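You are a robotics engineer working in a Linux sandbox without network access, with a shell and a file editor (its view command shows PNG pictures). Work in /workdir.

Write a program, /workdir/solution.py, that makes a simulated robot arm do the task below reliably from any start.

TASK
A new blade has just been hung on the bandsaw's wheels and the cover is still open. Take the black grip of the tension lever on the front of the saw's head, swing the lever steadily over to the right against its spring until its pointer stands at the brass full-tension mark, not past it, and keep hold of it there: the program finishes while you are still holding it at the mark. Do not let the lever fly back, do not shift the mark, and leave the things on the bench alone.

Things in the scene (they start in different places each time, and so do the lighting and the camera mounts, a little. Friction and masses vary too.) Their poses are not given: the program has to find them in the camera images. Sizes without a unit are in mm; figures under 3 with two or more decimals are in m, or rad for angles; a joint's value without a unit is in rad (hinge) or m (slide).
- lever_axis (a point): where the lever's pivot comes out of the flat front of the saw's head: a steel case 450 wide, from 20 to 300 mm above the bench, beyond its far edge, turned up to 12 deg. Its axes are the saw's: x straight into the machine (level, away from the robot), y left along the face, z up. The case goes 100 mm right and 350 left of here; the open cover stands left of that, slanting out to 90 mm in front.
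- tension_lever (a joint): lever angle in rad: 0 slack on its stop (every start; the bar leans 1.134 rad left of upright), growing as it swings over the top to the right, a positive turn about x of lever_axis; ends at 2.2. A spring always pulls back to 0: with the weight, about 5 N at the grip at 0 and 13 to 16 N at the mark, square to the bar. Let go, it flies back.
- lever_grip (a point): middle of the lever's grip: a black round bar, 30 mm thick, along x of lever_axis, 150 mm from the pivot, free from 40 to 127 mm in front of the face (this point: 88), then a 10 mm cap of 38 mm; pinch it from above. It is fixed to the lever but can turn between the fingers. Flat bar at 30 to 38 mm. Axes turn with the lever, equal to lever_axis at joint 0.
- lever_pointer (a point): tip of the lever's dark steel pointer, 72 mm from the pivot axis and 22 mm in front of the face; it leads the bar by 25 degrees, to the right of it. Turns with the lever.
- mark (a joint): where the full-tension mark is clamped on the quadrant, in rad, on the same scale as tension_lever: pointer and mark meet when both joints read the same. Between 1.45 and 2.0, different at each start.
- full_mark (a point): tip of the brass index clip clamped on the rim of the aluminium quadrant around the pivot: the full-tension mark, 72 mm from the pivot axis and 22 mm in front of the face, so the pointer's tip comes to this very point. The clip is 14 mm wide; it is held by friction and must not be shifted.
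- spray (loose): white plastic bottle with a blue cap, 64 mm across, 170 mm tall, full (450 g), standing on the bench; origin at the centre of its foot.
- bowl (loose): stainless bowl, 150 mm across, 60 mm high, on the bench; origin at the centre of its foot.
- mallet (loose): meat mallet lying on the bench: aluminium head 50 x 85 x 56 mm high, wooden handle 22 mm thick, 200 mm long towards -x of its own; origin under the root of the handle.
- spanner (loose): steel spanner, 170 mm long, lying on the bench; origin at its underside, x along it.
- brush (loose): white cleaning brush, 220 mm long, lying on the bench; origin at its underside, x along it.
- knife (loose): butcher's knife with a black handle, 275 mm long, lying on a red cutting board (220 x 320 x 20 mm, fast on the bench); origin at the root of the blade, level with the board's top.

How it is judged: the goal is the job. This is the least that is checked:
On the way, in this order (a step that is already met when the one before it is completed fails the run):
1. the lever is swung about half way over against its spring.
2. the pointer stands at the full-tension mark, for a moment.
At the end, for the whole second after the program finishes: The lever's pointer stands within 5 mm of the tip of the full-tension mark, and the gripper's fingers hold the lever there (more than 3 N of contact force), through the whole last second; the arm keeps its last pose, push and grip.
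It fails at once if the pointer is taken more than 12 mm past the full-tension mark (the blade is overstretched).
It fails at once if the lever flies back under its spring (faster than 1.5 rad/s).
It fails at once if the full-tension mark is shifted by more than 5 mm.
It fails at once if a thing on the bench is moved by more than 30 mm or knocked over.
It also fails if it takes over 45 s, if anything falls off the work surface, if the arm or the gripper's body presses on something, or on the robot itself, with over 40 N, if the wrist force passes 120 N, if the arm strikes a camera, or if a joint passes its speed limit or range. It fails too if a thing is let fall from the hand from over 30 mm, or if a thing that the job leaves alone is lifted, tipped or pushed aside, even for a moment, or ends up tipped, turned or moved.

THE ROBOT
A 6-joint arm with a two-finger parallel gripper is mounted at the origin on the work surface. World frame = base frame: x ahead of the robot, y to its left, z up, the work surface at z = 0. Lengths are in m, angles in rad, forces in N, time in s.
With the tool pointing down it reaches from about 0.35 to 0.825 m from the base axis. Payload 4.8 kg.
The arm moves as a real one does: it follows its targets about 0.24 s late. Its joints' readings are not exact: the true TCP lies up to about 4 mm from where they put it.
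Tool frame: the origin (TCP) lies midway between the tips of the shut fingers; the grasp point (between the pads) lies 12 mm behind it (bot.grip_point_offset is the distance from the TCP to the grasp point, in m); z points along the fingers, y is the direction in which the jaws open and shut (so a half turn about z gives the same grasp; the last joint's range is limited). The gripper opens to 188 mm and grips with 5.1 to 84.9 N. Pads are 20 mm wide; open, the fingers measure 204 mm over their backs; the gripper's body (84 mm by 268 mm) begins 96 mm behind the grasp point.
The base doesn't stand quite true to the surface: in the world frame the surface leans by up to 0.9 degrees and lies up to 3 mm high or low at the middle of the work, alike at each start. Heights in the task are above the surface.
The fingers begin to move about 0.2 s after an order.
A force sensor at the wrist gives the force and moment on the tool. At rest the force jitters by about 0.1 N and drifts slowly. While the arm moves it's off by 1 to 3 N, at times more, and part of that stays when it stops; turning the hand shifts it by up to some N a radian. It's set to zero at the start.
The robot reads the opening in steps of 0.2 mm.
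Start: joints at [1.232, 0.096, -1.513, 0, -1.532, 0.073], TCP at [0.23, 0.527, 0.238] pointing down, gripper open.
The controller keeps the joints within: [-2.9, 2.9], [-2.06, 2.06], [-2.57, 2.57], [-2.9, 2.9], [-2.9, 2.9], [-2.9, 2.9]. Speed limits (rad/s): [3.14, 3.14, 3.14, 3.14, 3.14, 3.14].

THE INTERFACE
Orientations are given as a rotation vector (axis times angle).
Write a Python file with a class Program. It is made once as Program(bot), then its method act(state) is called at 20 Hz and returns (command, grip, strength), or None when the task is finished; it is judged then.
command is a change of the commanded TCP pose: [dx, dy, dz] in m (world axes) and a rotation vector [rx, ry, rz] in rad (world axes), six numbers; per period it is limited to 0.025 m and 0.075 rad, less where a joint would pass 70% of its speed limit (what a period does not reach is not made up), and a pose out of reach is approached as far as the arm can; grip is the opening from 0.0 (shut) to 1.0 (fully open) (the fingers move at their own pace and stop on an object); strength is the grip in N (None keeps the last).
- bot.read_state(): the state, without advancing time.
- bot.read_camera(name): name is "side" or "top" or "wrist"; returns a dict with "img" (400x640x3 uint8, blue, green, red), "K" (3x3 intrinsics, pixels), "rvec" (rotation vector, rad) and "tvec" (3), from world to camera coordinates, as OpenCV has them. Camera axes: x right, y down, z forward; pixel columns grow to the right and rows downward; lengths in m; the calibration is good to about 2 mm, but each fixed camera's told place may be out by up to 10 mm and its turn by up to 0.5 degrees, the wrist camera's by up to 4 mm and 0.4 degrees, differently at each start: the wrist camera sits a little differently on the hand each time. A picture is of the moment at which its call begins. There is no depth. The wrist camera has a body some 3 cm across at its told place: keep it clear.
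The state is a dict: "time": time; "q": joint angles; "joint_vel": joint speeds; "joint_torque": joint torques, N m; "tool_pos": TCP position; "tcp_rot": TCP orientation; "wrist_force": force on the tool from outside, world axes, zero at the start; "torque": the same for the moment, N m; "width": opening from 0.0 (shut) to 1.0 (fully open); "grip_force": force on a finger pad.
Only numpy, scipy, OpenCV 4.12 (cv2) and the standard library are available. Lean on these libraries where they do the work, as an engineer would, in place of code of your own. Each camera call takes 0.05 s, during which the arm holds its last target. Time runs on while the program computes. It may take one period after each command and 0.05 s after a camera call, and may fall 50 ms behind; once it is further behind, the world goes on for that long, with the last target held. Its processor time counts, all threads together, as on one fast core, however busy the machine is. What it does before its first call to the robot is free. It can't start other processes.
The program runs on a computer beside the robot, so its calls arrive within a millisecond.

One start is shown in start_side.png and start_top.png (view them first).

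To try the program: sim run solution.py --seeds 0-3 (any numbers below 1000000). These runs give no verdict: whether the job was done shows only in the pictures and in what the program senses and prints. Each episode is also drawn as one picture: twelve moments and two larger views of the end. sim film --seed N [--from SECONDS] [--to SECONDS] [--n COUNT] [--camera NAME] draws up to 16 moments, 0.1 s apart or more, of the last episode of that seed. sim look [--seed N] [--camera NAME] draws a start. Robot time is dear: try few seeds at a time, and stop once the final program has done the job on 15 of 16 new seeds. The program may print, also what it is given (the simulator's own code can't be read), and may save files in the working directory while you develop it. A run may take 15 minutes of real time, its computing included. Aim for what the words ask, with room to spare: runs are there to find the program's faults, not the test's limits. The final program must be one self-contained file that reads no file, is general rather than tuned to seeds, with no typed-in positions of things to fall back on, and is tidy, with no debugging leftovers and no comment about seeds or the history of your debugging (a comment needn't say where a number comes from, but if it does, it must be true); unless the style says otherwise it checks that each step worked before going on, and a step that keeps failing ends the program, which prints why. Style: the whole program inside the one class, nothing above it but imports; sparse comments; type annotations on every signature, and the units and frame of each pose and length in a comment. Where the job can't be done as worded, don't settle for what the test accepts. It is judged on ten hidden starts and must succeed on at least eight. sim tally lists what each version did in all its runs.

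View /workdir/start_side.png

View /workdir/start_top.png

```bash
cd /workdir; ls -la; sim --help; python3 -c "import cv2,scipy,sys;print(cv2.__version__,scipy.__version__,sys.version)"; nproc
```

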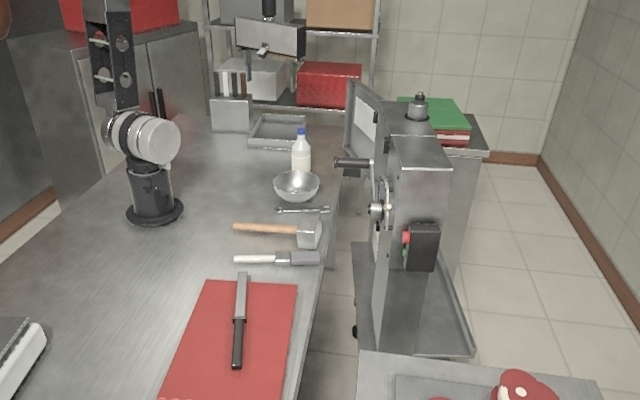

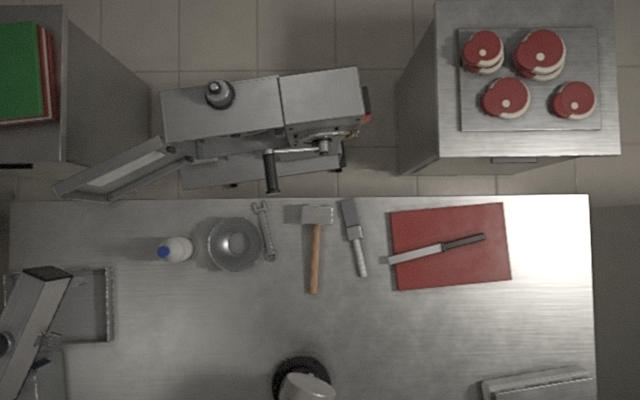

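```text
total 644
drwxr-xr-x  3 agent agent   4096 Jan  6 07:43 .
drwxr-xr-x 23 root  root    4096 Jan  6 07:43 ..
drwxr-xr-x  2 agent agent   4096 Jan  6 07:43 pics
-rw-r--r--  1 agent agent 319569 Jan  1  1970 start_side.png
-rw-r--r--  1 agent agent 321019 Jan  1  1970 start_top.png
usage: sim [-h] {run,look,film,tally} ...

positional arguments:
  {run,look,film,tally}

options:
  -h, --help            show this help message and exit
4.12.0 1.16.1 3.13.15 (main, Aug  5 2026, 12:25:43) [GCC 15.3.0]
4
```

```bash
cd /workdir; for c in run look film tally; do sim $c --help; done; ls pics; sim look --seed 0 --camera wrist; sim look --seed 1; ls pics
```

```text
usage: sim run [-h] [--seeds SEEDS] [--film] program

positional arguments:
  program

options:
  -h, --help     show this help message and exit
  --seeds SEEDS
  --film
usage: sim look [-h] [--seed SEED] [--camera CAMERA]

options:
  -h, --help       show this help message and exit
  --seed SEED
  --camera CAMERA
usage: sim film [-h] [--seed SEED] [--from START] [--to STOP] [--n N]
                [--camera CAMERA]

options:
  -h, --help       show this help message and exit
  --seed SEED
  --from START
  --to STOP
  --n N
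  --camera CAMERA
usage: sim tally [-h] [program]

positional arguments:
  program

options:
  -h, --help  show this help message and exit
picture: /workdir/pics/look_1.png
picture: /workdir/pics/look_2.png
look_1.png
look_2.png
```

View /workdir/pics/look_1.png

View /workdir/pics/look_2.png

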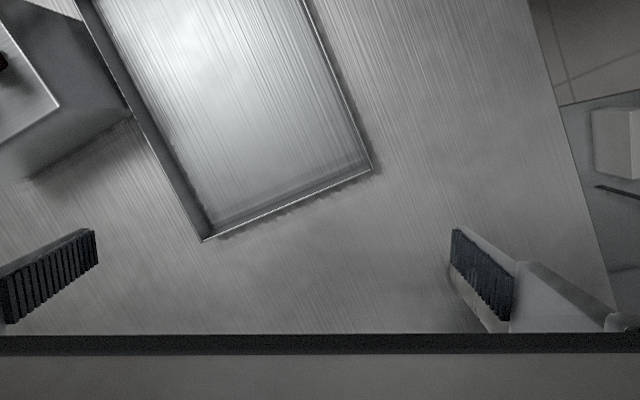

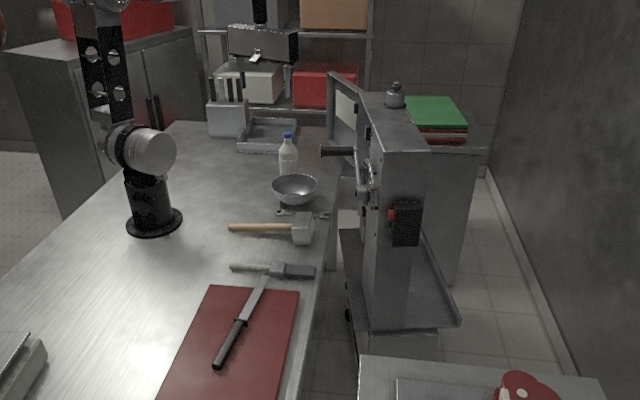

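```bash
cd /workdir; mkdir -p d; cat > probe.py <<'E'
import numpy as np, cv2, pickle, os, time
from scipy.spatial.transform import Rotation as R
class Program:
    def __init__(s,bot):
        s.bot=bot
        st=bot.read_state(); d={'st':st}
        np.set_printoptions(precision=4,suppress=True)
        print(st, bot.grip_point_offset)
        for n in('side','top','wrist'):
            c=bot.read_camera(n); d[n]=c
            Rm=cv2.Rodrigues(np.array(c['rvec']))[0]; p=-Rm.T@np.array(c['tvec'])
            print(n,c['K'],p,Rm.T)
            if n=='wrist':
                Rt=R.from_rotvec(st['tcp_rot']).as_matrix()
                print('in tool',Rt.T@(p-st['tool_pos']),Rt.T@Rm.T, Rt)
        k=len([f for f in os.listdir('d') if f.startswith('start')])
        pickle.dump(d,open(f'd/start{k}.pkl','wb'))
    def act(s,st): return None
E
sim run probe.py --seeds 0-5; ls d
```

```text
seed 0: ran (1.45 s)
  peaks (forces smoothed over 0.04 s; joint_speed as a share of its limit): {'wrist_N': 0.06, 'joint_speed': 0.0}
  printed:
    {'time': 0.0, 'q': array([ 1.2313,  0.1013, -1.5133,  0.0046, -1.5282,  0.0732]), 'joint_vel': array([ 0.0015, -0.0008, -0.0013, -0.0008, -0.0023, -0.0001]), 'joint_torque': array([  0.0275, -22.499 ,  25.8013,  -1.2232,   0.051 ,   0.002 ]), 'tool_pos': array([0.2293, 0.5286, 0.2353]), 'tcp_rot': array([-2.6271, -1.7173,  0.0059]), 'wrist_force': array([0., 0., 0.]), 'torque': array([-0.    , -0.0006,  0.0004]), 'grip_force': 0.0, 'width': 1.0004783163265307} 0.0115
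    side [[445.1654   0.     316.2367]
     [  0.     445.1654 200.0825]
     [  0.       0.       1.    ]] [ 0.612  -1.0232  0.7484] [[ 0.9951  0.039  -0.0908]
     [ 0.0976 -0.534   0.8399]
     [-0.0158 -0.8446 -0.5352]]
    top [[480.3902   0.     318.1257]
     [  0.     480.3902 196.5277]
     [  0.       0.       1.    ]] [ 0.4173 -0.0465  1.3715] [[ 0.0083 -0.9972  0.0743]
     [-0.9999 -0.0087 -0.0051]
     [ 0.0058 -0.0743 -0.9972]]
    wrist [[396.3471   0.     316.6526]
     [  0.     396.3471 194.8111]
     [  0.       0.       1.    ]] [0.2797 0.5828 0.4373] [[ 0.9159 -0.3906 -0.0927]
     [-0.4014 -0.8936 -0.201 ]
     [-0.0043  0.2213 -0.9752]]
    in tool [ 0.0695  0.0235 -0.2022] [[-0.0002 -0.9755 -0.2198]
     [ 1.     -0.0002  0.0002]
     [-0.0002 -0.2198  0.9755]] [[ 0.4013  0.916  -0.0048]
     [ 0.916  -0.4013  0.0004]
     [-0.0015 -0.0045 -1.    ]]
seed 1: ran (1.45 s)
  peaks (forces smoothed over 0.04 s; joint_speed as a share of its limit): {'wrist_N': 0.06, 'joint_speed': 0.0}
  printed:
    {'time': 0.0, 'q': array([ 1.2313,  0.1013, -1.5133,  0.0046, -1.5282,  0.0732]), 'joint_vel': array([-0.0002,  0.0003, -0.0009,  0.0001,  0.0024,  0.002 ]), 'joint_torque': array([  0.0286, -22.5052,  25.8036,  -1.2225,   0.0562,   0.0044]), 'tool_pos': array([0.2293, 0.5286, 0.2353]), 'tcp_rot': array([-2.6272, -1.7173,  0.0059]), 'wrist_force': array([0., 0., 0.]), 'torque': array([0.0072, 0.0048, 0.0027]), 'grip_force': 0.0, 'width': 1.0004783163265307} 0.0115
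    side [[445.1654   0.     316.2367]
     [  0.     445.1654 200.0825]
     [  0.       0.       1.    ]] [ 0.6286 -1.0262  0.7447] [[ 0.9914  0.0602 -0.1159]
     [ 0.1303 -0.5197  0.8443]
     [-0.0094 -0.8522 -0.5231]]
    top [[480.3902   0.     318.1257]
     [  0.     480.3902 196.5277]
     [  0.       0.       1.    ]] [ 0.4117 -0.0245  1.35  ] [[ 0.0145 -0.9969  0.0775]
     [-0.9995 -0.0165 -0.026 ]
     [ 0.0272 -0.0771 -0.9967]]
    wrist [[396.3471   0.     316.6526]
     [  0.     396.3471 194.8111]
     [  0.       0.       1.    ]] [0.2797 0.5828 0.4373] [[ 0.9159 -0.3906 -0.0927]
     [-0.4014 -0.8936 -0.201 ]
     [-0.0043  0.2213 -0.9752]]
    in tool [ 0.0695  0.0235 -0.2022] [[-0.0002 -0.9755 -0.2198]
     [ 1.     -0.0002  0.0002]
     [-0.0002 -0.2198  0.9755]] [[ 0.4013  0.9159 -0.0048]
     [ 0.916  -0.4013  0.0004]
     [-0.0015 -0.0045 -1.    ]]
seed 2: ran (1.45 s)
  peaks (forces smoothed over 0.04 s; joint_speed as a share of its limit): {'wrist_N': 0.06, 'joint_speed': 0.0}
  printed:
    {'time': 0.0, 'q': array([ 1.2313,  0.1013, -1.5133,  0.0046, -1.5282,  0.0732]), 'joint_vel': array([-0.0005, -0.0012,  0.0027,  0.0011,  0.0012, -0.0019]), 'joint_torque': array([  0.0276, -22.5093,  25.8011,  -1.2232,   0.0514,  -0.0033]), 'tool_pos': array([0.2293, 0.5286, 0.2353]), 'tcp_rot': array([-2.6272, -1.7173,  0.0059]), 'wrist_force': array([0., 0., 0.]), 'torque': array([-0.0001,  0.001 ,  0.0008]), 'grip_force': 0.0, 'width': 1.0004783163265307} 0.0115
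    side [[445.1654   0.     316.2367]
     [  0.     445.1654 200.0825]
     [  0.       0.       1.    ]] [ 0.6147 -1.0127  0.7535] [[ 0.9925  0.083  -0.0897]
     [ 0.1197 -0.5136  0.8497]
     [ 0.0245 -0.854  -0.5196]]
    top [[480.3902   0.     318.1257]
     [  0.     480.3902 196.5277]
     [  0.       0.       1.    ]] [ 0.413  -0.055   1.3559] [[ 0.0018 -0.9974  0.0725]
     [-0.9997 -0.0001  0.023 ]
     [-0.0229 -0.0726 -0.9971]]
    wrist [[396.3471   0.     316.6526]
     [  0.     396.3471 194.8111]
     [  0.       0.       1.    ]] [0.2797 0.5828 0.4373] [[ 0.9159 -0.3906 -0.0927]
     [-0.4014 -0.8936 -0.201 ]
     [-0.0043  0.2213 -0.9752]]
    in tool [ 0.0695  0.0235 -0.2022] [[-0.0002 -0.9755 -0.2198]
     [ 1.     -0.0002  0.0002]
     [-0.0002 -0.2198  0.9755]] [[ 0.4013  0.9159 -0.0048]
     [ 0.916  -0.4013  0.0004]
     [-0.0015 -0.0045 -1.    ]]
seed 3: ran (1.45 s)
  peaks (forces smoothed over 0.04 s; joint_speed as a share of its limit): {'wrist_N': 0.06, 'joint_speed': 0.0}
  printed:
    {'time': 0.0, 'q': array([ 1.2313,  0.1013, -1.5133,  0.0046, -1.5282,  0.0732]), 'joint_vel': array([-0.0008,  0.0011,  0.0014,  0.0016, -0.0007, -0.0013]), 'joint_torque': array([  0.0236, -22.5162,  25.8   ,  -1.218 ,   0.0536,  -0.0006]), 'tool_pos': array([0.2293, 0.5286, 0.2353]), 'tcp_rot': array([-2.6272, -1.7173,  0.0059]), 'wrist_force': array([0., 0., 0.]), 'torque': array([-0.0056,  0.0009,  0.0043]), 'grip_force': 0.0, 'width': 1.0004783163265307} 0.0115
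    side [[445.1654   0.     316.2367]
     [  0.     445.1654 200.0825]
     [  0.       0.       1.    ]] [ 0.6293 -1.0089  0.743 ] [[ 0.9909  0.0804 -0.1076]
     [ 0.1339 -0.529   0.838 ]
     [ 0.0104 -0.8448 -0.535 ]]
    top [[480.3902   0.     318.1257]
     [  0.     480.3902 196.5277]
     [  0.       0.       1.    ]] [ 0.4414 -0.0581  1.388 ] [[ 0.0151 -0.9992  0.037 ]
     [-0.9999 -0.0152 -0.0036]
     [ 0.0042 -0.037  -0.9993]]
    wrist [[396.3471   0.     316.6526]
     [  0.     396.3471 194.8111]
     [  0.       0.       1.    ]] [0.2797 0.5828 0.4373] [[ 0.9159 -0.3906 -0.0927]
     [-0.4014 -0.8936 -0.201 ]
     [-0.0043  0.2213 -0.9752]]
    in tool [ 0.0695  0.0235 -0.2022] [[-0.0002 -0.9755 -0.2198]
     [ 1.     -0.0002  0.0002]
     [-0.0002 -0.2198  0.9755]] [[ 0.4013  0.916  -0.0048]
     [ 0.916  -0.4013  0.0004]
     [-0.0015 -0.0045 -1.    ]]
seed 4: ran (1.45 s)
  peaks (forces smoothed over 0.04 s; joint_speed as a share of its limit): {'wrist_N': 0.06, 'joint_speed': 0.0}
  printed:
    {'time': 0.0, 'q': array([ 1.2313,  0.1013, -1.5133,  0.0046, -1.5282,  0.0732]), 'joint_vel': array([ 0.    ,  0.0005,  0.0005, -0.0008, -0.0014,  0.0005]), 'joint_torque': array([  0.0267, -22.5129,  25.8   ,  -1.2214,   0.0472,  -0.0025]), 'tool_pos': array([0.2293, 0.5286, 0.2353]), 'tcp_rot': array([-2.6272, -1.7173,  0.0059]), 'wrist_force': array([0., 0., 0.]), 'torque': array([ 0.001 , -0.0019,  0.0087]), 'grip_force': 0.0, 'width': 1.0004783163265307} 0.0115
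    side [[445.1654   0.     316.2367]
     [  0.     445.1654 200.0825]
     [  0.       0.       1.    ]] [ 0.6049 -1.0161  0.7429] [[ 0.997   0.0249 -0.0739]
     [ 0.0756 -0.5415  0.8373]
     [-0.0192 -0.8403 -0.5417]]
    top [[480.3902   0.     318.1257]
     [  0.     480.3902 196.5277]
     [  0.       0.       1.    ]] [ 0.4292 -0.0541  1.3722] [[-0.0299 -0.9969  0.0732]
     [-0.9995  0.0296 -0.0059]
     [ 0.0037 -0.0733 -0.9973]]
    wrist [[396.3471   0.     316.6526]
     [  0.     396.3471 194.8111]
     [  0.       0.       1.    ]] [0.2797 0.5828 0.4373] [[ 0.9159 -0.3906 -0.0927]
     [-0.4014 -0.8936 -0.201 ]
     [-0.0043  0.2213 -0.9752]]
    in tool [ 0.0695  0.0235 -0.2022] [[-0.0002 -0.9755 -0.2198]
     [ 1.     -0.0002  0.0002]
     [-0.0002 -0.2198  0.9755]] [[ 0.4013  0.916  -0.0048]
     [ 0.916  -0.4013  0.0004]
     [-0.0015 -0.0045 -1.    ]]
seed 5: ran (1.45 s)
  peaks (forces smoothed over 0.04 s; joint_speed as a share of its limit): {'wrist_N': 0.06, 'joint_speed': 0.0}
  printed:
    {'time': 0.0, 'q': array([ 1.2313,  0.1013, -1.5133,  0.0046, -1.5282,  0.0732]), 'joint_vel': array([ 0.001 ,  0.0025, -0.    , -0.0019,  0.0005, -0.0001]), 'joint_torque': array([  0.0272, -22.5215,  25.7953,  -1.2192,   0.046 ,   0.0023]), 'tool_pos': array([0.2293, 0.5286, 0.2353]), 'tcp_rot': array([-2.6272, -1.7173,  0.0059]), 'wrist_force': array([0., 0., 0.]), 'torque': array([-0.0084, -0.003 , -0.0007]), 'grip_force': 0.0, 'width': 1.0004783163265307} 0.0115
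    side [[445.1654   0.     316.2367]
     [  0.     445.1654 200.0825]
     [  0.       0.       1.    ]] [ 0.6163 -1.0269  0.7652] [[ 0.9922  0.0546 -0.1117]
     [ 0.1237 -0.5218  0.844 ]
     [-0.0122 -0.8513 -0.5245]]
    top [[480.3902   0.     318.1257]
     [  0.     480.3902 196.5277]
     [  0.       0.       1.    ]] [ 0.4176 -0.0465  1.3811] [[-0.0096 -0.9978  0.0661]
     [-0.9999  0.0088 -0.0129]
     [ 0.0123 -0.0662 -0.9977]]
    wrist [[396.3471   0.     316.6526]
     [  0.     396.3471 194.8111]
     [  0.       0.       1.    ]] [0.2797 0.5828 0.4373] [[ 0.9159 -0.3906 -0.0927]
     [-0.4014 -0.8936 -0.201 ]
     [-0.0043  0.2213 -0.9752]]
    in tool [ 0.0695  0.0235 -0.2022] [[-0.0002 -0.9755 -0.2198]
     [ 1.     -0.0002  0.0002]
     [-0.0002 -0.2198  0.9755]] [[ 0.4013  0.916  -0.0048]
     [ 0.916  -0.4013  0.0004]
     [-0.0015 -0.0045 -1.    ]]
6 run
start0.pkl
start1.pkl
start2.pkl
start3.pkl
start4.pkl
start5.pkl
```

```bash
cd /workdir; cat > v.py <<'E'
import pickle,cv2,numpy as np
T=[];S=[]
for k in range(6):
    d=pickle.load(open(f'd/start{k}.pkl','rb'))
    T.append(cv2.resize(d['top']['img'][50:230,150:410],None,fx=2.5,fy=2.5,interpolation=cv2.INTER_CUBIC))
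    S.append(cv2.resize(d['side']['img'][100:280,280:460],None,fx=3,fy=3,interpolation=cv2.INTER_CUBIC))
cv2.imwrite('t.png',np.vstack([np.hstack(T[i:i+2]) for i in (0,2,4)]))
cv2.imwrite('s.png',np.vstack([np.hstack(S[i:i+3]) for i in (0,3)]))
E
python3 v.py
```

View /workdir/t.png

View /workdir/s.png

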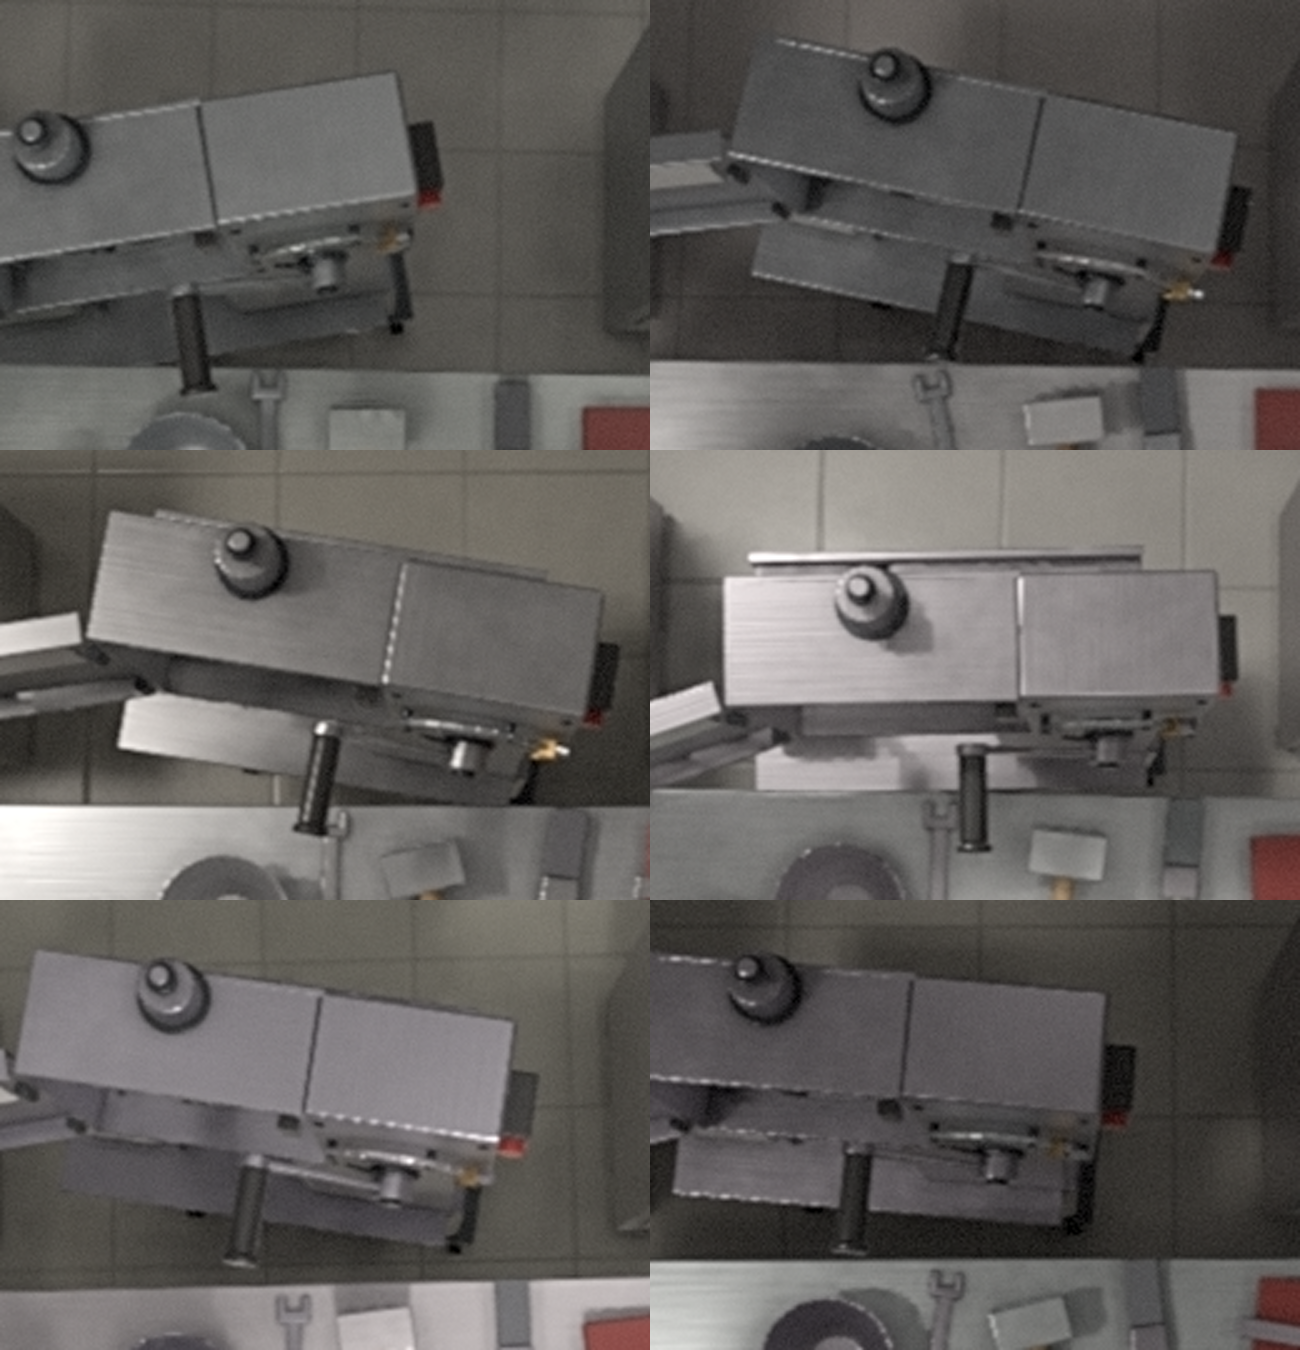

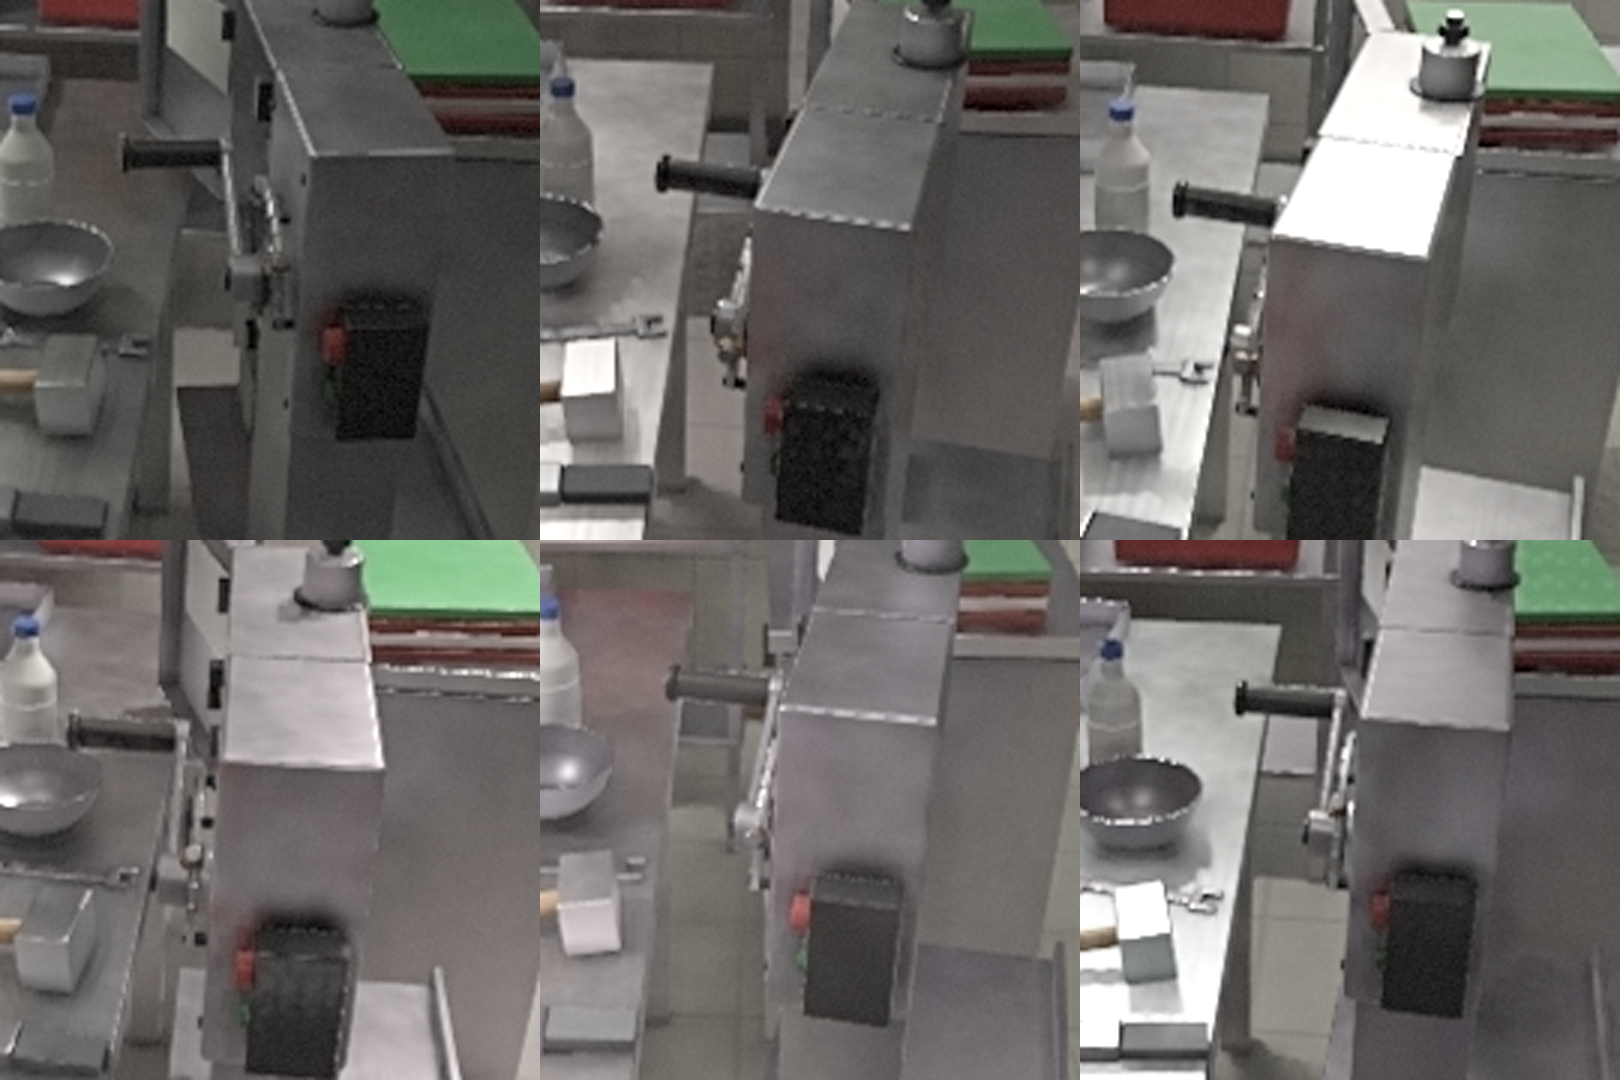

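```bash
cd /workdir; cat > tri.py <<'E'
import pickle,cv2,numpy as np
np.set_printoptions(precision=4,suppress=True)
def ray(c,uv):
    Rm=cv2.Rodrigues(np.array(c['rvec']))[0]; p=-Rm.T@np.array(c['tvec'])
    d=Rm.T@np.linalg.solve(c['K'],[*uv,1]); return p,d/np.linalg.norm(d)
def tri(rs):
    A=sum(np.eye(3)-np.outer(d,d) for p,d in rs); b=sum((np.eye(3)-np.outer(d,d))@p for p,d in rs)
    return np.linalg.solve(A,b)
if __name__=='__main__':
  cap=[((198,388),(126,153)),((940,355),(662,173)),((310,830),(1178,198)),((973,848),(73,732)),((240,1262),(672,682)),((850,1250),(1240,697))]
  hub=[((326,288),(228,272)),((1095,305),(714,318)),((462,770),(1235,340)),((1107,763),(162,868)),((392,1202),(737,822)),((997,1180),(1308,828))]
  cor=[((415,192),(312,155)),((1215,250),(755,207)),((585,708),(1272,236)),((1217,695),(218,762)),((500,1140),(778,708)),((1098,1112),(1362,722))]
  for k in range(6):
    d=pickle.load(open(f'd/start{k}.pkl','rb'))
    o=[]
    for L in (cap,hub,cor):
        t,s=L[k]
        t=(np.array(t)-[650*(k%2),450*(k//2)]+.5)/2.5-.5+[150,50]
        s=(np.array(s)-[540*(k%3),540*(k//3)]+.5)/3-.5+[280,100]
        o.append(tri([ray(d['top'],t),ray(d['side'],s)]))
    print(k,*o)
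E
python3 tri.py
```

```text
0 [0.481  0.1616 0.1809] [0.5898 0.0428 0.1214] [ 0.6554 -0.0444  0.2843]
1 [0.5114 0.0761 0.1895] [ 0.5692 -0.0779  0.1329] [ 0.6011 -0.1818  0.296 ]
2 [0.4853 0.0796 0.1953] [ 0.5518 -0.0682  0.1409] [ 0.585  -0.1756  0.3016]
3 [0.4572 0.0357 0.1877] [ 0.5502 -0.0985  0.1391] [ 0.5977 -0.1937  0.2944]
4 [0.5278 0.1178 0.1879] [ 0.5919 -0.033   0.1284] [ 0.623  -0.1357  0.2922]
5 [0.5131 0.1555 0.1998] [0.589  0.0133 0.1403] [ 0.6295 -0.0865  0.2987]
```

```bash
cd /workdir; cat > probe2.py <<'E'
import numpy as np, cv2, pickle, os
from scipy.spatial.transform import Rotation as R
def ori(yaw,tilt,roll):
    return R.from_euler('z',yaw)*R.from_euler('x',roll)*R.from_euler('y',-tilt)*R.from_euler('x',np.pi)
class Program:
    def __init__(s,bot):
        s.bot=bot; s.st=bot.read_state(); s.p=s.st['tool_pos'].copy(); s.r=R.from_rotvec(s.st['tcp_rot']); s.log=[]; s.g=s.run()
    def goto(s,p,r,T):
        p0,r0=s.p.copy(),s.r; n=int(T*20); w=(r*r0.inv()).as_rotvec()
        for i in range(1,n+1):
            u=i/n; u=u*u*(3-2*u)
            pp=p0+u*(np.array(p)-p0); rr=R.from_rotvec(u*w)*r0
            c=np.r_[pp-s.p,(rr*s.r.inv()).as_rotvec()]; s.p,s.r=pp,rr
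            yield c,1.0,None
        for i in range(12): yield np.zeros(6),1.0,None
        print(np.round(s.st['tool_pos']-s.p,4),np.round((R.from_rotvec(s.st['tcp_rot'])*s.r.inv()).as_rotvec(),4),s.st['q'].round(2),s.st['wrist_force'].round(1))
    def run(s):
        d={'views':[]}
        for n in('side','top'): d[n]=s.bot.read_camera(n)
        yield from s.goto([0.3,0.35,0.36],ori(0.8,0.1,0),1.2)
        for p,t,T in(([0.46,0,0.34],0.55,2),([0.45,-0.02,0.29],0.8,1),([0.40,-0.04,0.25],1.0,1),([0.46,-0.12,0.27],0.8,1.2)):
            yield from s.goto(p,ori(0,t,0),T)
            d['views'].append((s.bot.read_camera('wrist'),s.st))
        d['log']=s.log
        k=len([f for f in os.listdir('d') if f.startswith('p2_')])
        pickle.dump(d,open(f'd/p2_{k}.pkl','wb'))
    def act(s,st):
        s.st=st; s.log.append(st); return next(s.g,None)
E
sim run probe2.py --seeds 0,3 ; cat > v2.py <<'E'
import pickle,cv2,numpy as np,sys
rows=[]
for k in sys.argv[1:]:
    d=pickle.load(open(f'd/p2_{k}.pkl','rb')); v=[c['img'] for c,_ in d['views']]
    rows+= [np.hstack(v[:2]),np.hstack(v[2:])]
cv2.imwrite('t.png',np.vstack(rows))
E
python3 v2.py 0 1
```

View /workdir/t.png

```text
seed 0: ran (11.0 s)
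  peaks (forces smoothed over 0.04 s; joint_speed as a share of its limit): {'wrist_N': 2.74, 'joint_speed': 0.24}
  printed:
    [ 0.0009 -0.0017  0.0029] [-0.0028 -0.0042 -0.0001] [ 0.97 -0.27 -1.63 -0.02 -1.68  0.16] [ 0.8  0.2 -0.3]
    [ 0.0007 -0.0016  0.0035] [-0.0045 -0.002  -0.0011] [ 0.16 -0.73 -2.07 -0.09 -1.25  0.16] [ 1.1 -1.   0.4]
    [ 0.0009 -0.0016  0.0033] [-0.0036 -0.0013 -0.0024] [ 0.12 -1.08 -2.43 -0.11 -1.    0.14] [ 0.9 -0.9  0.9]
    [ 0.0193 -0.0204  0.0414] [0.0082 0.0397 0.0175] [-0.22 -1.36 -2.57  0.24 -1.   -0.26] [ 1.1 -0.6  1. ]
    [ 0.019  -0.0204  0.041 ] [0.0125 0.0403 0.0147] [-0.44 -0.77 -2.2   0.37 -1.04 -0.52] [ 0.8 -1.5  1. ]
seed 3: ran (11.0 s)
  peaks (forces smoothed over 0.04 s; joint_speed as a share of its limit): {'wrist_N': 2.74, 'joint_speed': 0.24}
  printed:
    [ 0.0009 -0.0017  0.0029] [-0.0028 -0.0042 -0.0001] [ 0.97 -0.27 -1.63 -0.02 -1.68  0.16] [-0.2 -0.5 -0.5]
    [ 0.0007 -0.0016  0.0035] [-0.0045 -0.0021 -0.0011] [ 0.16 -0.73 -2.07 -0.09 -1.25  0.16] [-0.5 -0.5 -0.1]
    [ 0.0009 -0.0016  0.0033] [-0.0036 -0.0013 -0.0024] [ 0.12 -1.08 -2.43 -0.11 -1.    0.14] [-0.1 -0.2 -0.3]
    [ 0.0193 -0.0204  0.0414] [0.0081 0.0397 0.0175] [-0.22 -1.36 -2.57  0.24 -1.   -0.26] [-0.1 -0.8 -0.3]
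    [ 0.019  -0.0204  0.041 ] [0.0125 0.0403 0.0147] [-0.44 -0.77 -2.2   0.37 -1.04 -0.52] [-0.1 -0.6 -0.3]
seed 0 drawn, picture: /workdir/pics/film_8_0.png
seed 3 drawn, picture: /workdir/pics/film_8_3.png
2 run
```

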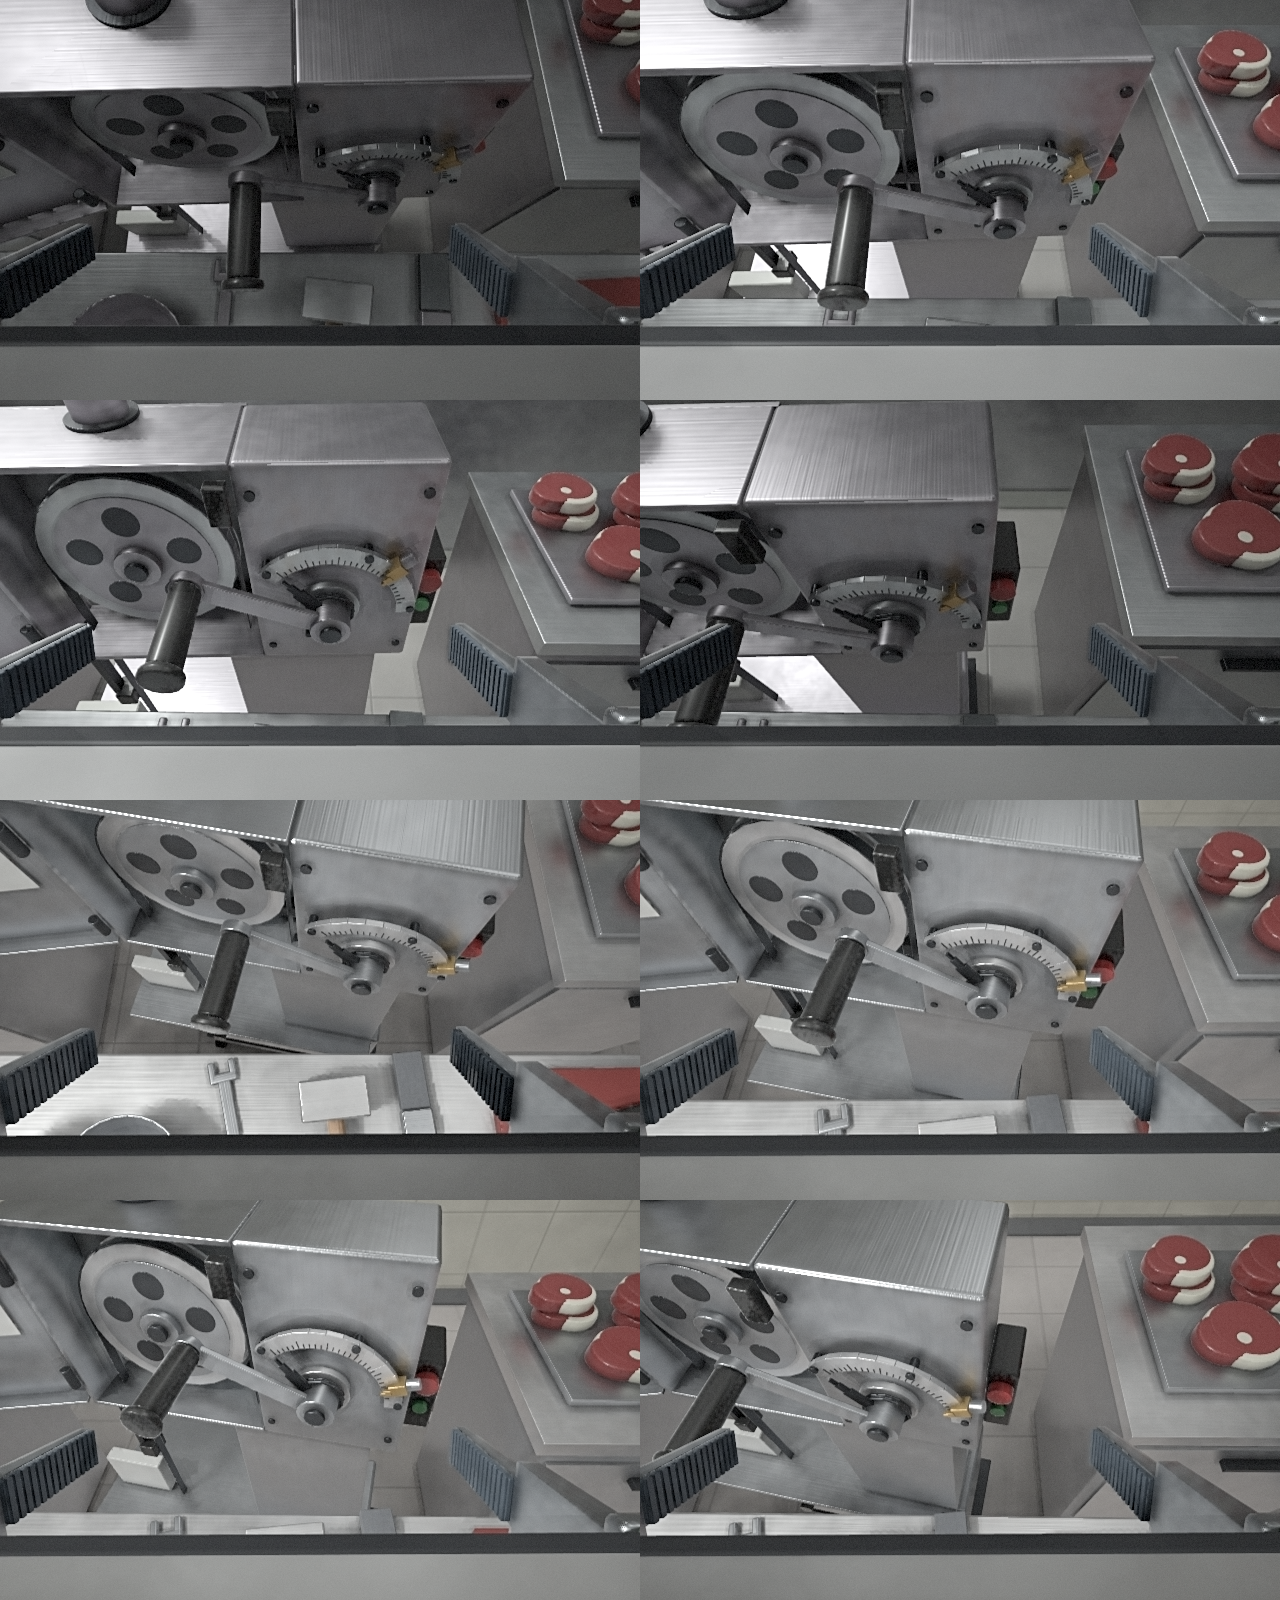

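```bash
cd /workdir; cat > v3.py <<'E'
import pickle,cv2,numpy as np,sys
d=pickle.load(open(f'd/p2_0.pkl','rb')); a=d['views'][2][0]['img'][50:310,130:470]
d=pickle.load(open(f'd/p2_1.pkl','rb')); b=d['views'][1][0]['img'][20:280,140:520]
cv2.imwrite('t.png',cv2.resize(a,None,fx=4,fy=4,interpolation=cv2.INTER_CUBIC))
cv2.imwrite('s.png',cv2.resize(b,None,fx=4,fy=4,interpolation=cv2.INTER_CUBIC))
E
python3 v3.py
```

View /workdir/t.png

View /workdir/s.png

View /workdir/pics/film_8_3.png

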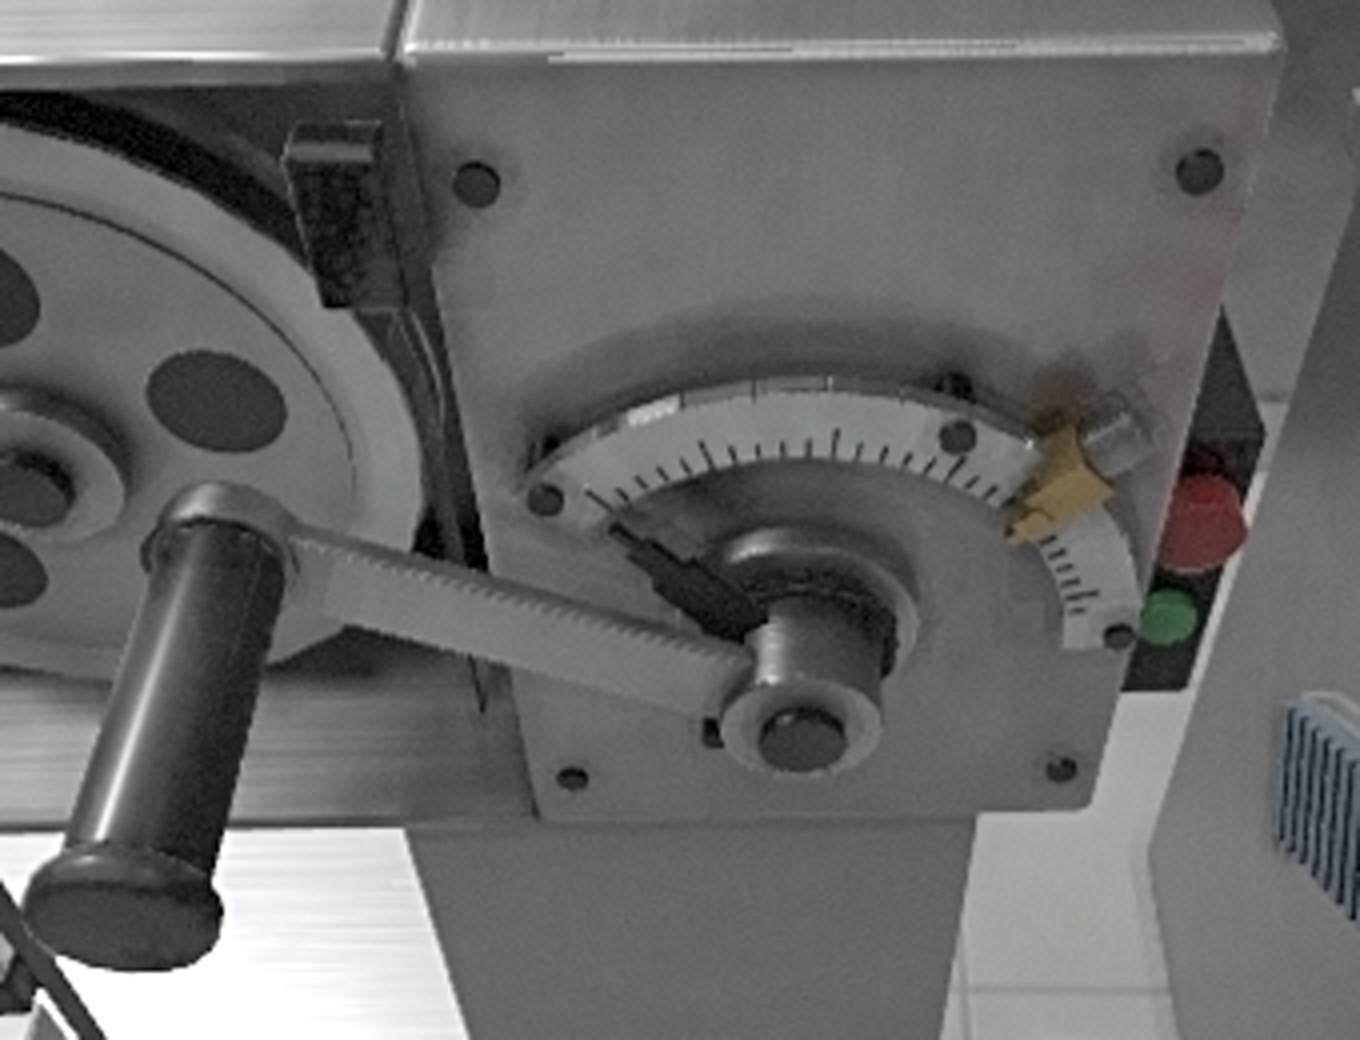

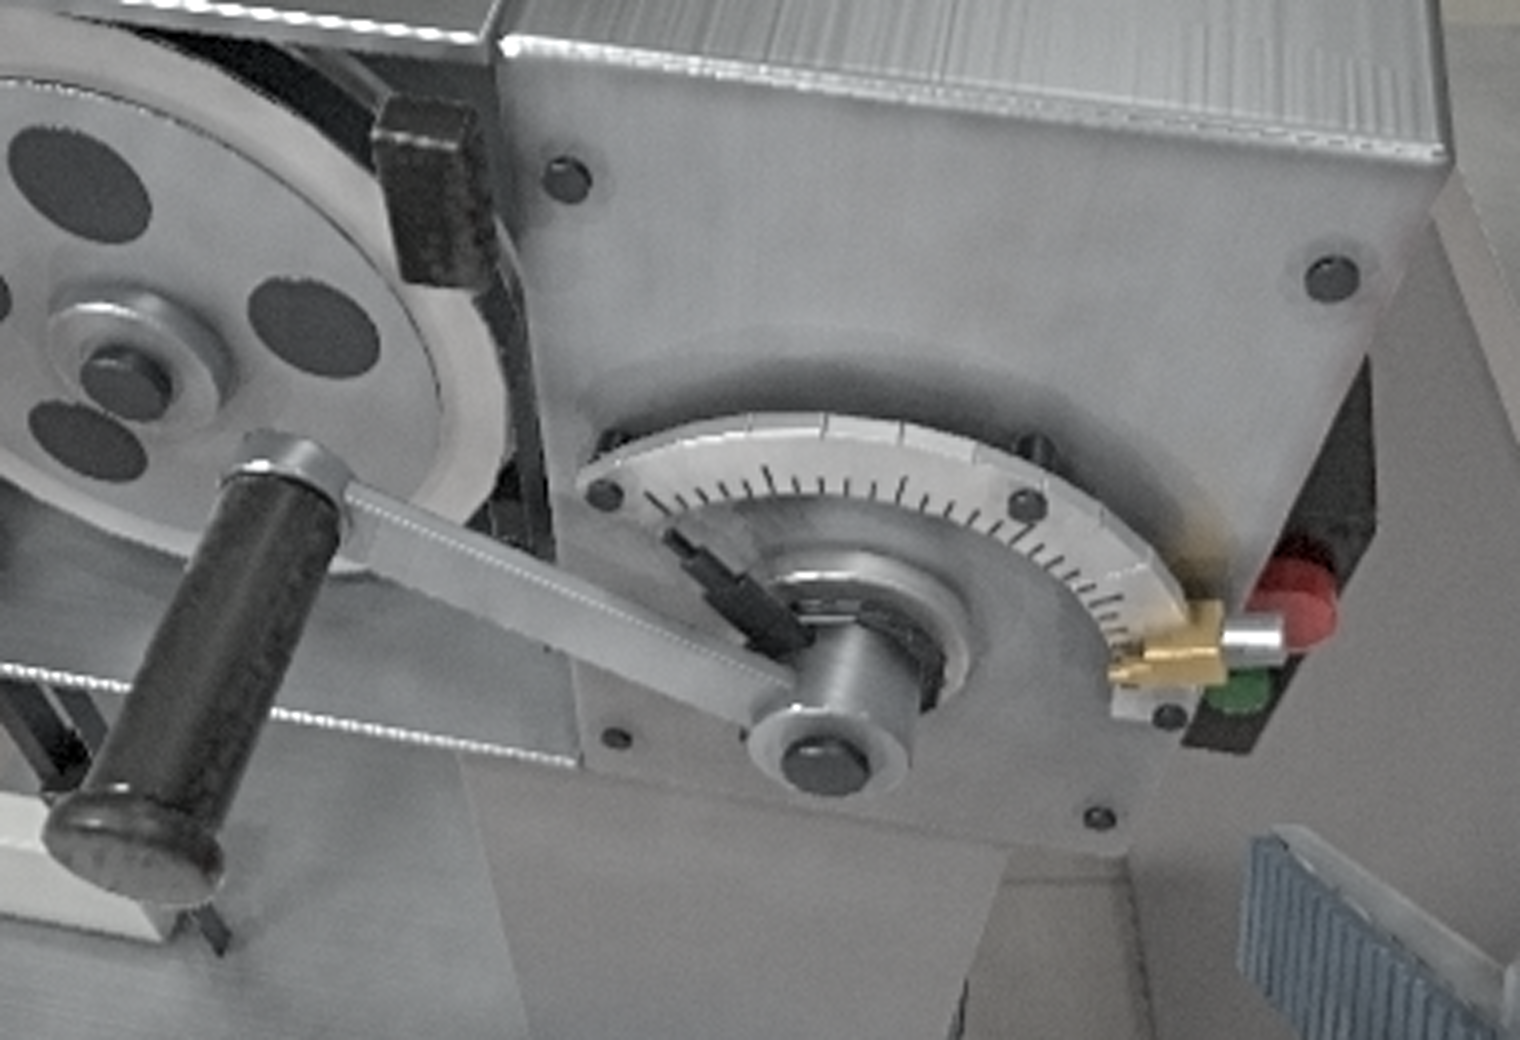

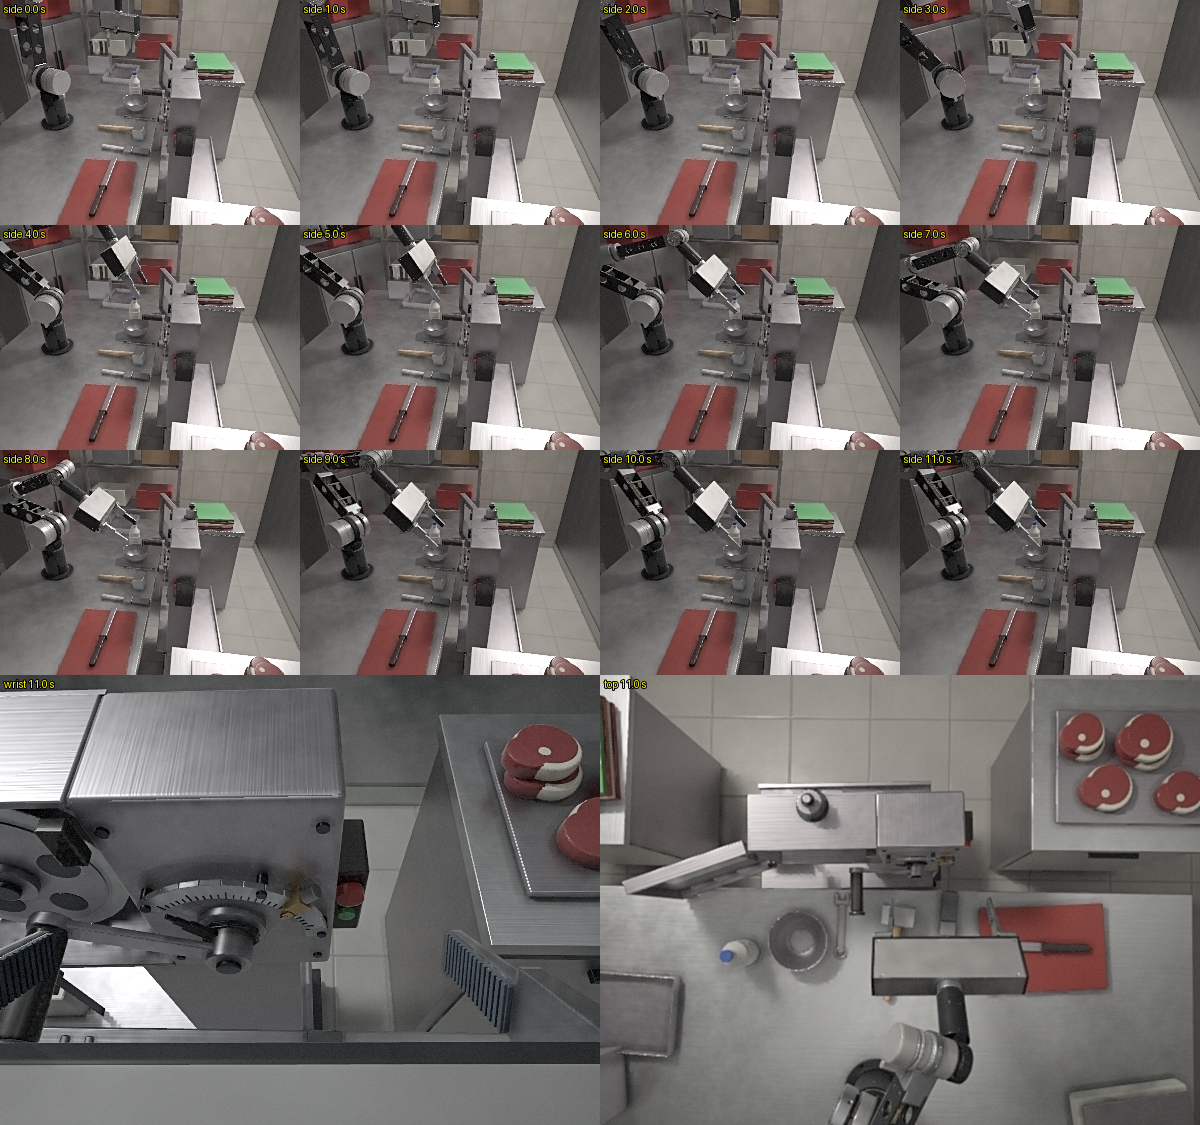

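```bash
cd /workdir; cat > fk.py <<'E'
import pickle,numpy as np
from scipy.optimize import least_squares
from scipy.spatial.transform import Rotation as R
def fk(q,P,allp=False):
    d1,a1,L2,a3,L3,L6,dy=P
    r=R.from_euler('z',q[0]); p=np.array([0,0,d1])+r.apply([a1,dy,0]); s=p
    r=r*R.from_euler('y',q[1]); p=p+r.apply([0,0,L2]); e=p
    r=r*R.from_euler('y',-q[2]); p=p+r.apply([a3,0,L3]); w=p
    r=r*R.from_euler('z',q[3])*R.from_euler('y',-q[4])*R.from_euler('z',q[5]); p=p+r.apply([0,0,L6])
    r=r*R.from_euler('z',np.pi)
    return (p,r,s,e,w) if allp else (p,r)
if __name__=='__main__':
    L=pickle.load(open('d/p2_0.pkl','rb'))['log'][::4]
    f=lambda P:np.concatenate([fk(s['q'],P)[0]-s['tool_pos'] for s in L])
    r=least_squares(f,[.2,0,.4,0,.5,.3,0]); print(r.x.round(4),np.abs(r.fun).max())
    print([ (fk(s['q'],r.x)[1]*R.from_rotvec(s['tcp_rot']).inv()).magnitude().round(3) for s in L[::6]])
E
python3 fk.py
cat > lm.py <<'E'
import pickle,cv2,numpy as np
from tri import *
C={0:[dict(TL=(313,106),TR=(503,103),QL=(321,160),QM=(426,156),H=(377,207)),
dict(TL=(927,96),TR=(1126,92),QL=(940,171),QM=(1054,158),QR=(1088,198),H=(1003,230),BL=(938,231),BR=(1063,227)),
dict(TL=(249,496),TR=(430,492),QL=(266,574),QM=(369,559),QR=(409,609),H=(330,634),BL=(273,644),BR=(395,642)),
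dict(TL=(776,533),TR=(978,527),QL=(818,600),QM=(922,591),QR=(977,626),H=(890,656),BR=(965,644))],
1:[dict(TL=(306,868),TR=(489,899),QL=(311,931),QM=(412,938),H=(361,988),BR=(426,990)),
dict(TL=(921,864),TR=(1113,889),QL=(931,943),QM=(1036,945),QR=(1072,998),H=(986,1011),BL=(934,1004),BR=(1055,1024)),
dict(TL=(248,1274),TR=(418,1291),QL=(263,1350),QM=(359,1348),QR=(391,1407),H=(314,1417),BL=(272,1420),BR=(387,1440)),
dict(TL=(780,1296),TR=(966,1324),QL=(817,1369),QM=(912,1374),H=(878,1434),BL=(846,1420),BR=(965,1440))]}
for k in C:
    d=pickle.load(open(f'd/p2_{k}.pkl','rb')); P={}
    for n in 'TL TR BL BR QL QM QR H'.split():
        P[n]=tri([ray(d['views'][i][0],(v[n][0]%640,v[n][1]%400)) for i,v in enumerate(C[k]) if n in v])
    y=P['TL']-P['TR']; y/=np.linalg.norm(y); x=np.cross(y,[0,0,1]); x/=np.linalg.norm(x); z=np.cross(x,y)
    print(P['H'],y)
    for n in P: print(n,(np.array([x,y,z])@(P[n]-P['H'])*1000).round(1))
E
python3 lm.py
```

```text
[ 0.2662 -0.0105  0.3999  0.0306  0.5467  0.3756 -0.0413] 0.017192051149060028
[ 0.5435 -0.0935  0.1289] [-0.0207  0.9997 -0.0124]
TL [ 45.1  68.5 140.3]
TR [ 45.1 -87.3 140.3]
BL [ 40.8  69.7 -74.2]
BR [ 34.1 -78.6 -59.8]
QL [34.4 62.  55.9]
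QM [ 26.1 -38.4  81.2]
QR [ 28.6 -88.4   7. ]
H [0. 0. 0.]
[ 0.5682 -0.0771  0.126 ] [ 0.1926  0.9813 -0.0033]
TL [ 44.5  70.4 141.8]
TR [ 44.5 -85.4 141.8]
BL [ 38.9  67.6 -68.5]
BR [ 41.  -85.8 -71.5]
QL [31.8 62.8 57.9]
QM [ 32.  -37.8  77.9]
QR [ 17.5 -82.   19.3]
H [0. 0. 0.]
Traceback (most recent call last):
  File "/workdir/fk.py", line 16, in <module>
    print([ (fk(s['q'],r.x)[1]*R.from_rotvec(s['tcp_rot']).inv()).magnitude().round(3) for s in L[::6]])
            ^^^^^^^^^^^^^^^^^^^^^^^^^^^^^^^^^^^^^^^^^^^^^^^^^^^^^^^^^^^^^^^^^^^^^^^
AttributeError: 'float' object has no attribute 'round'
```

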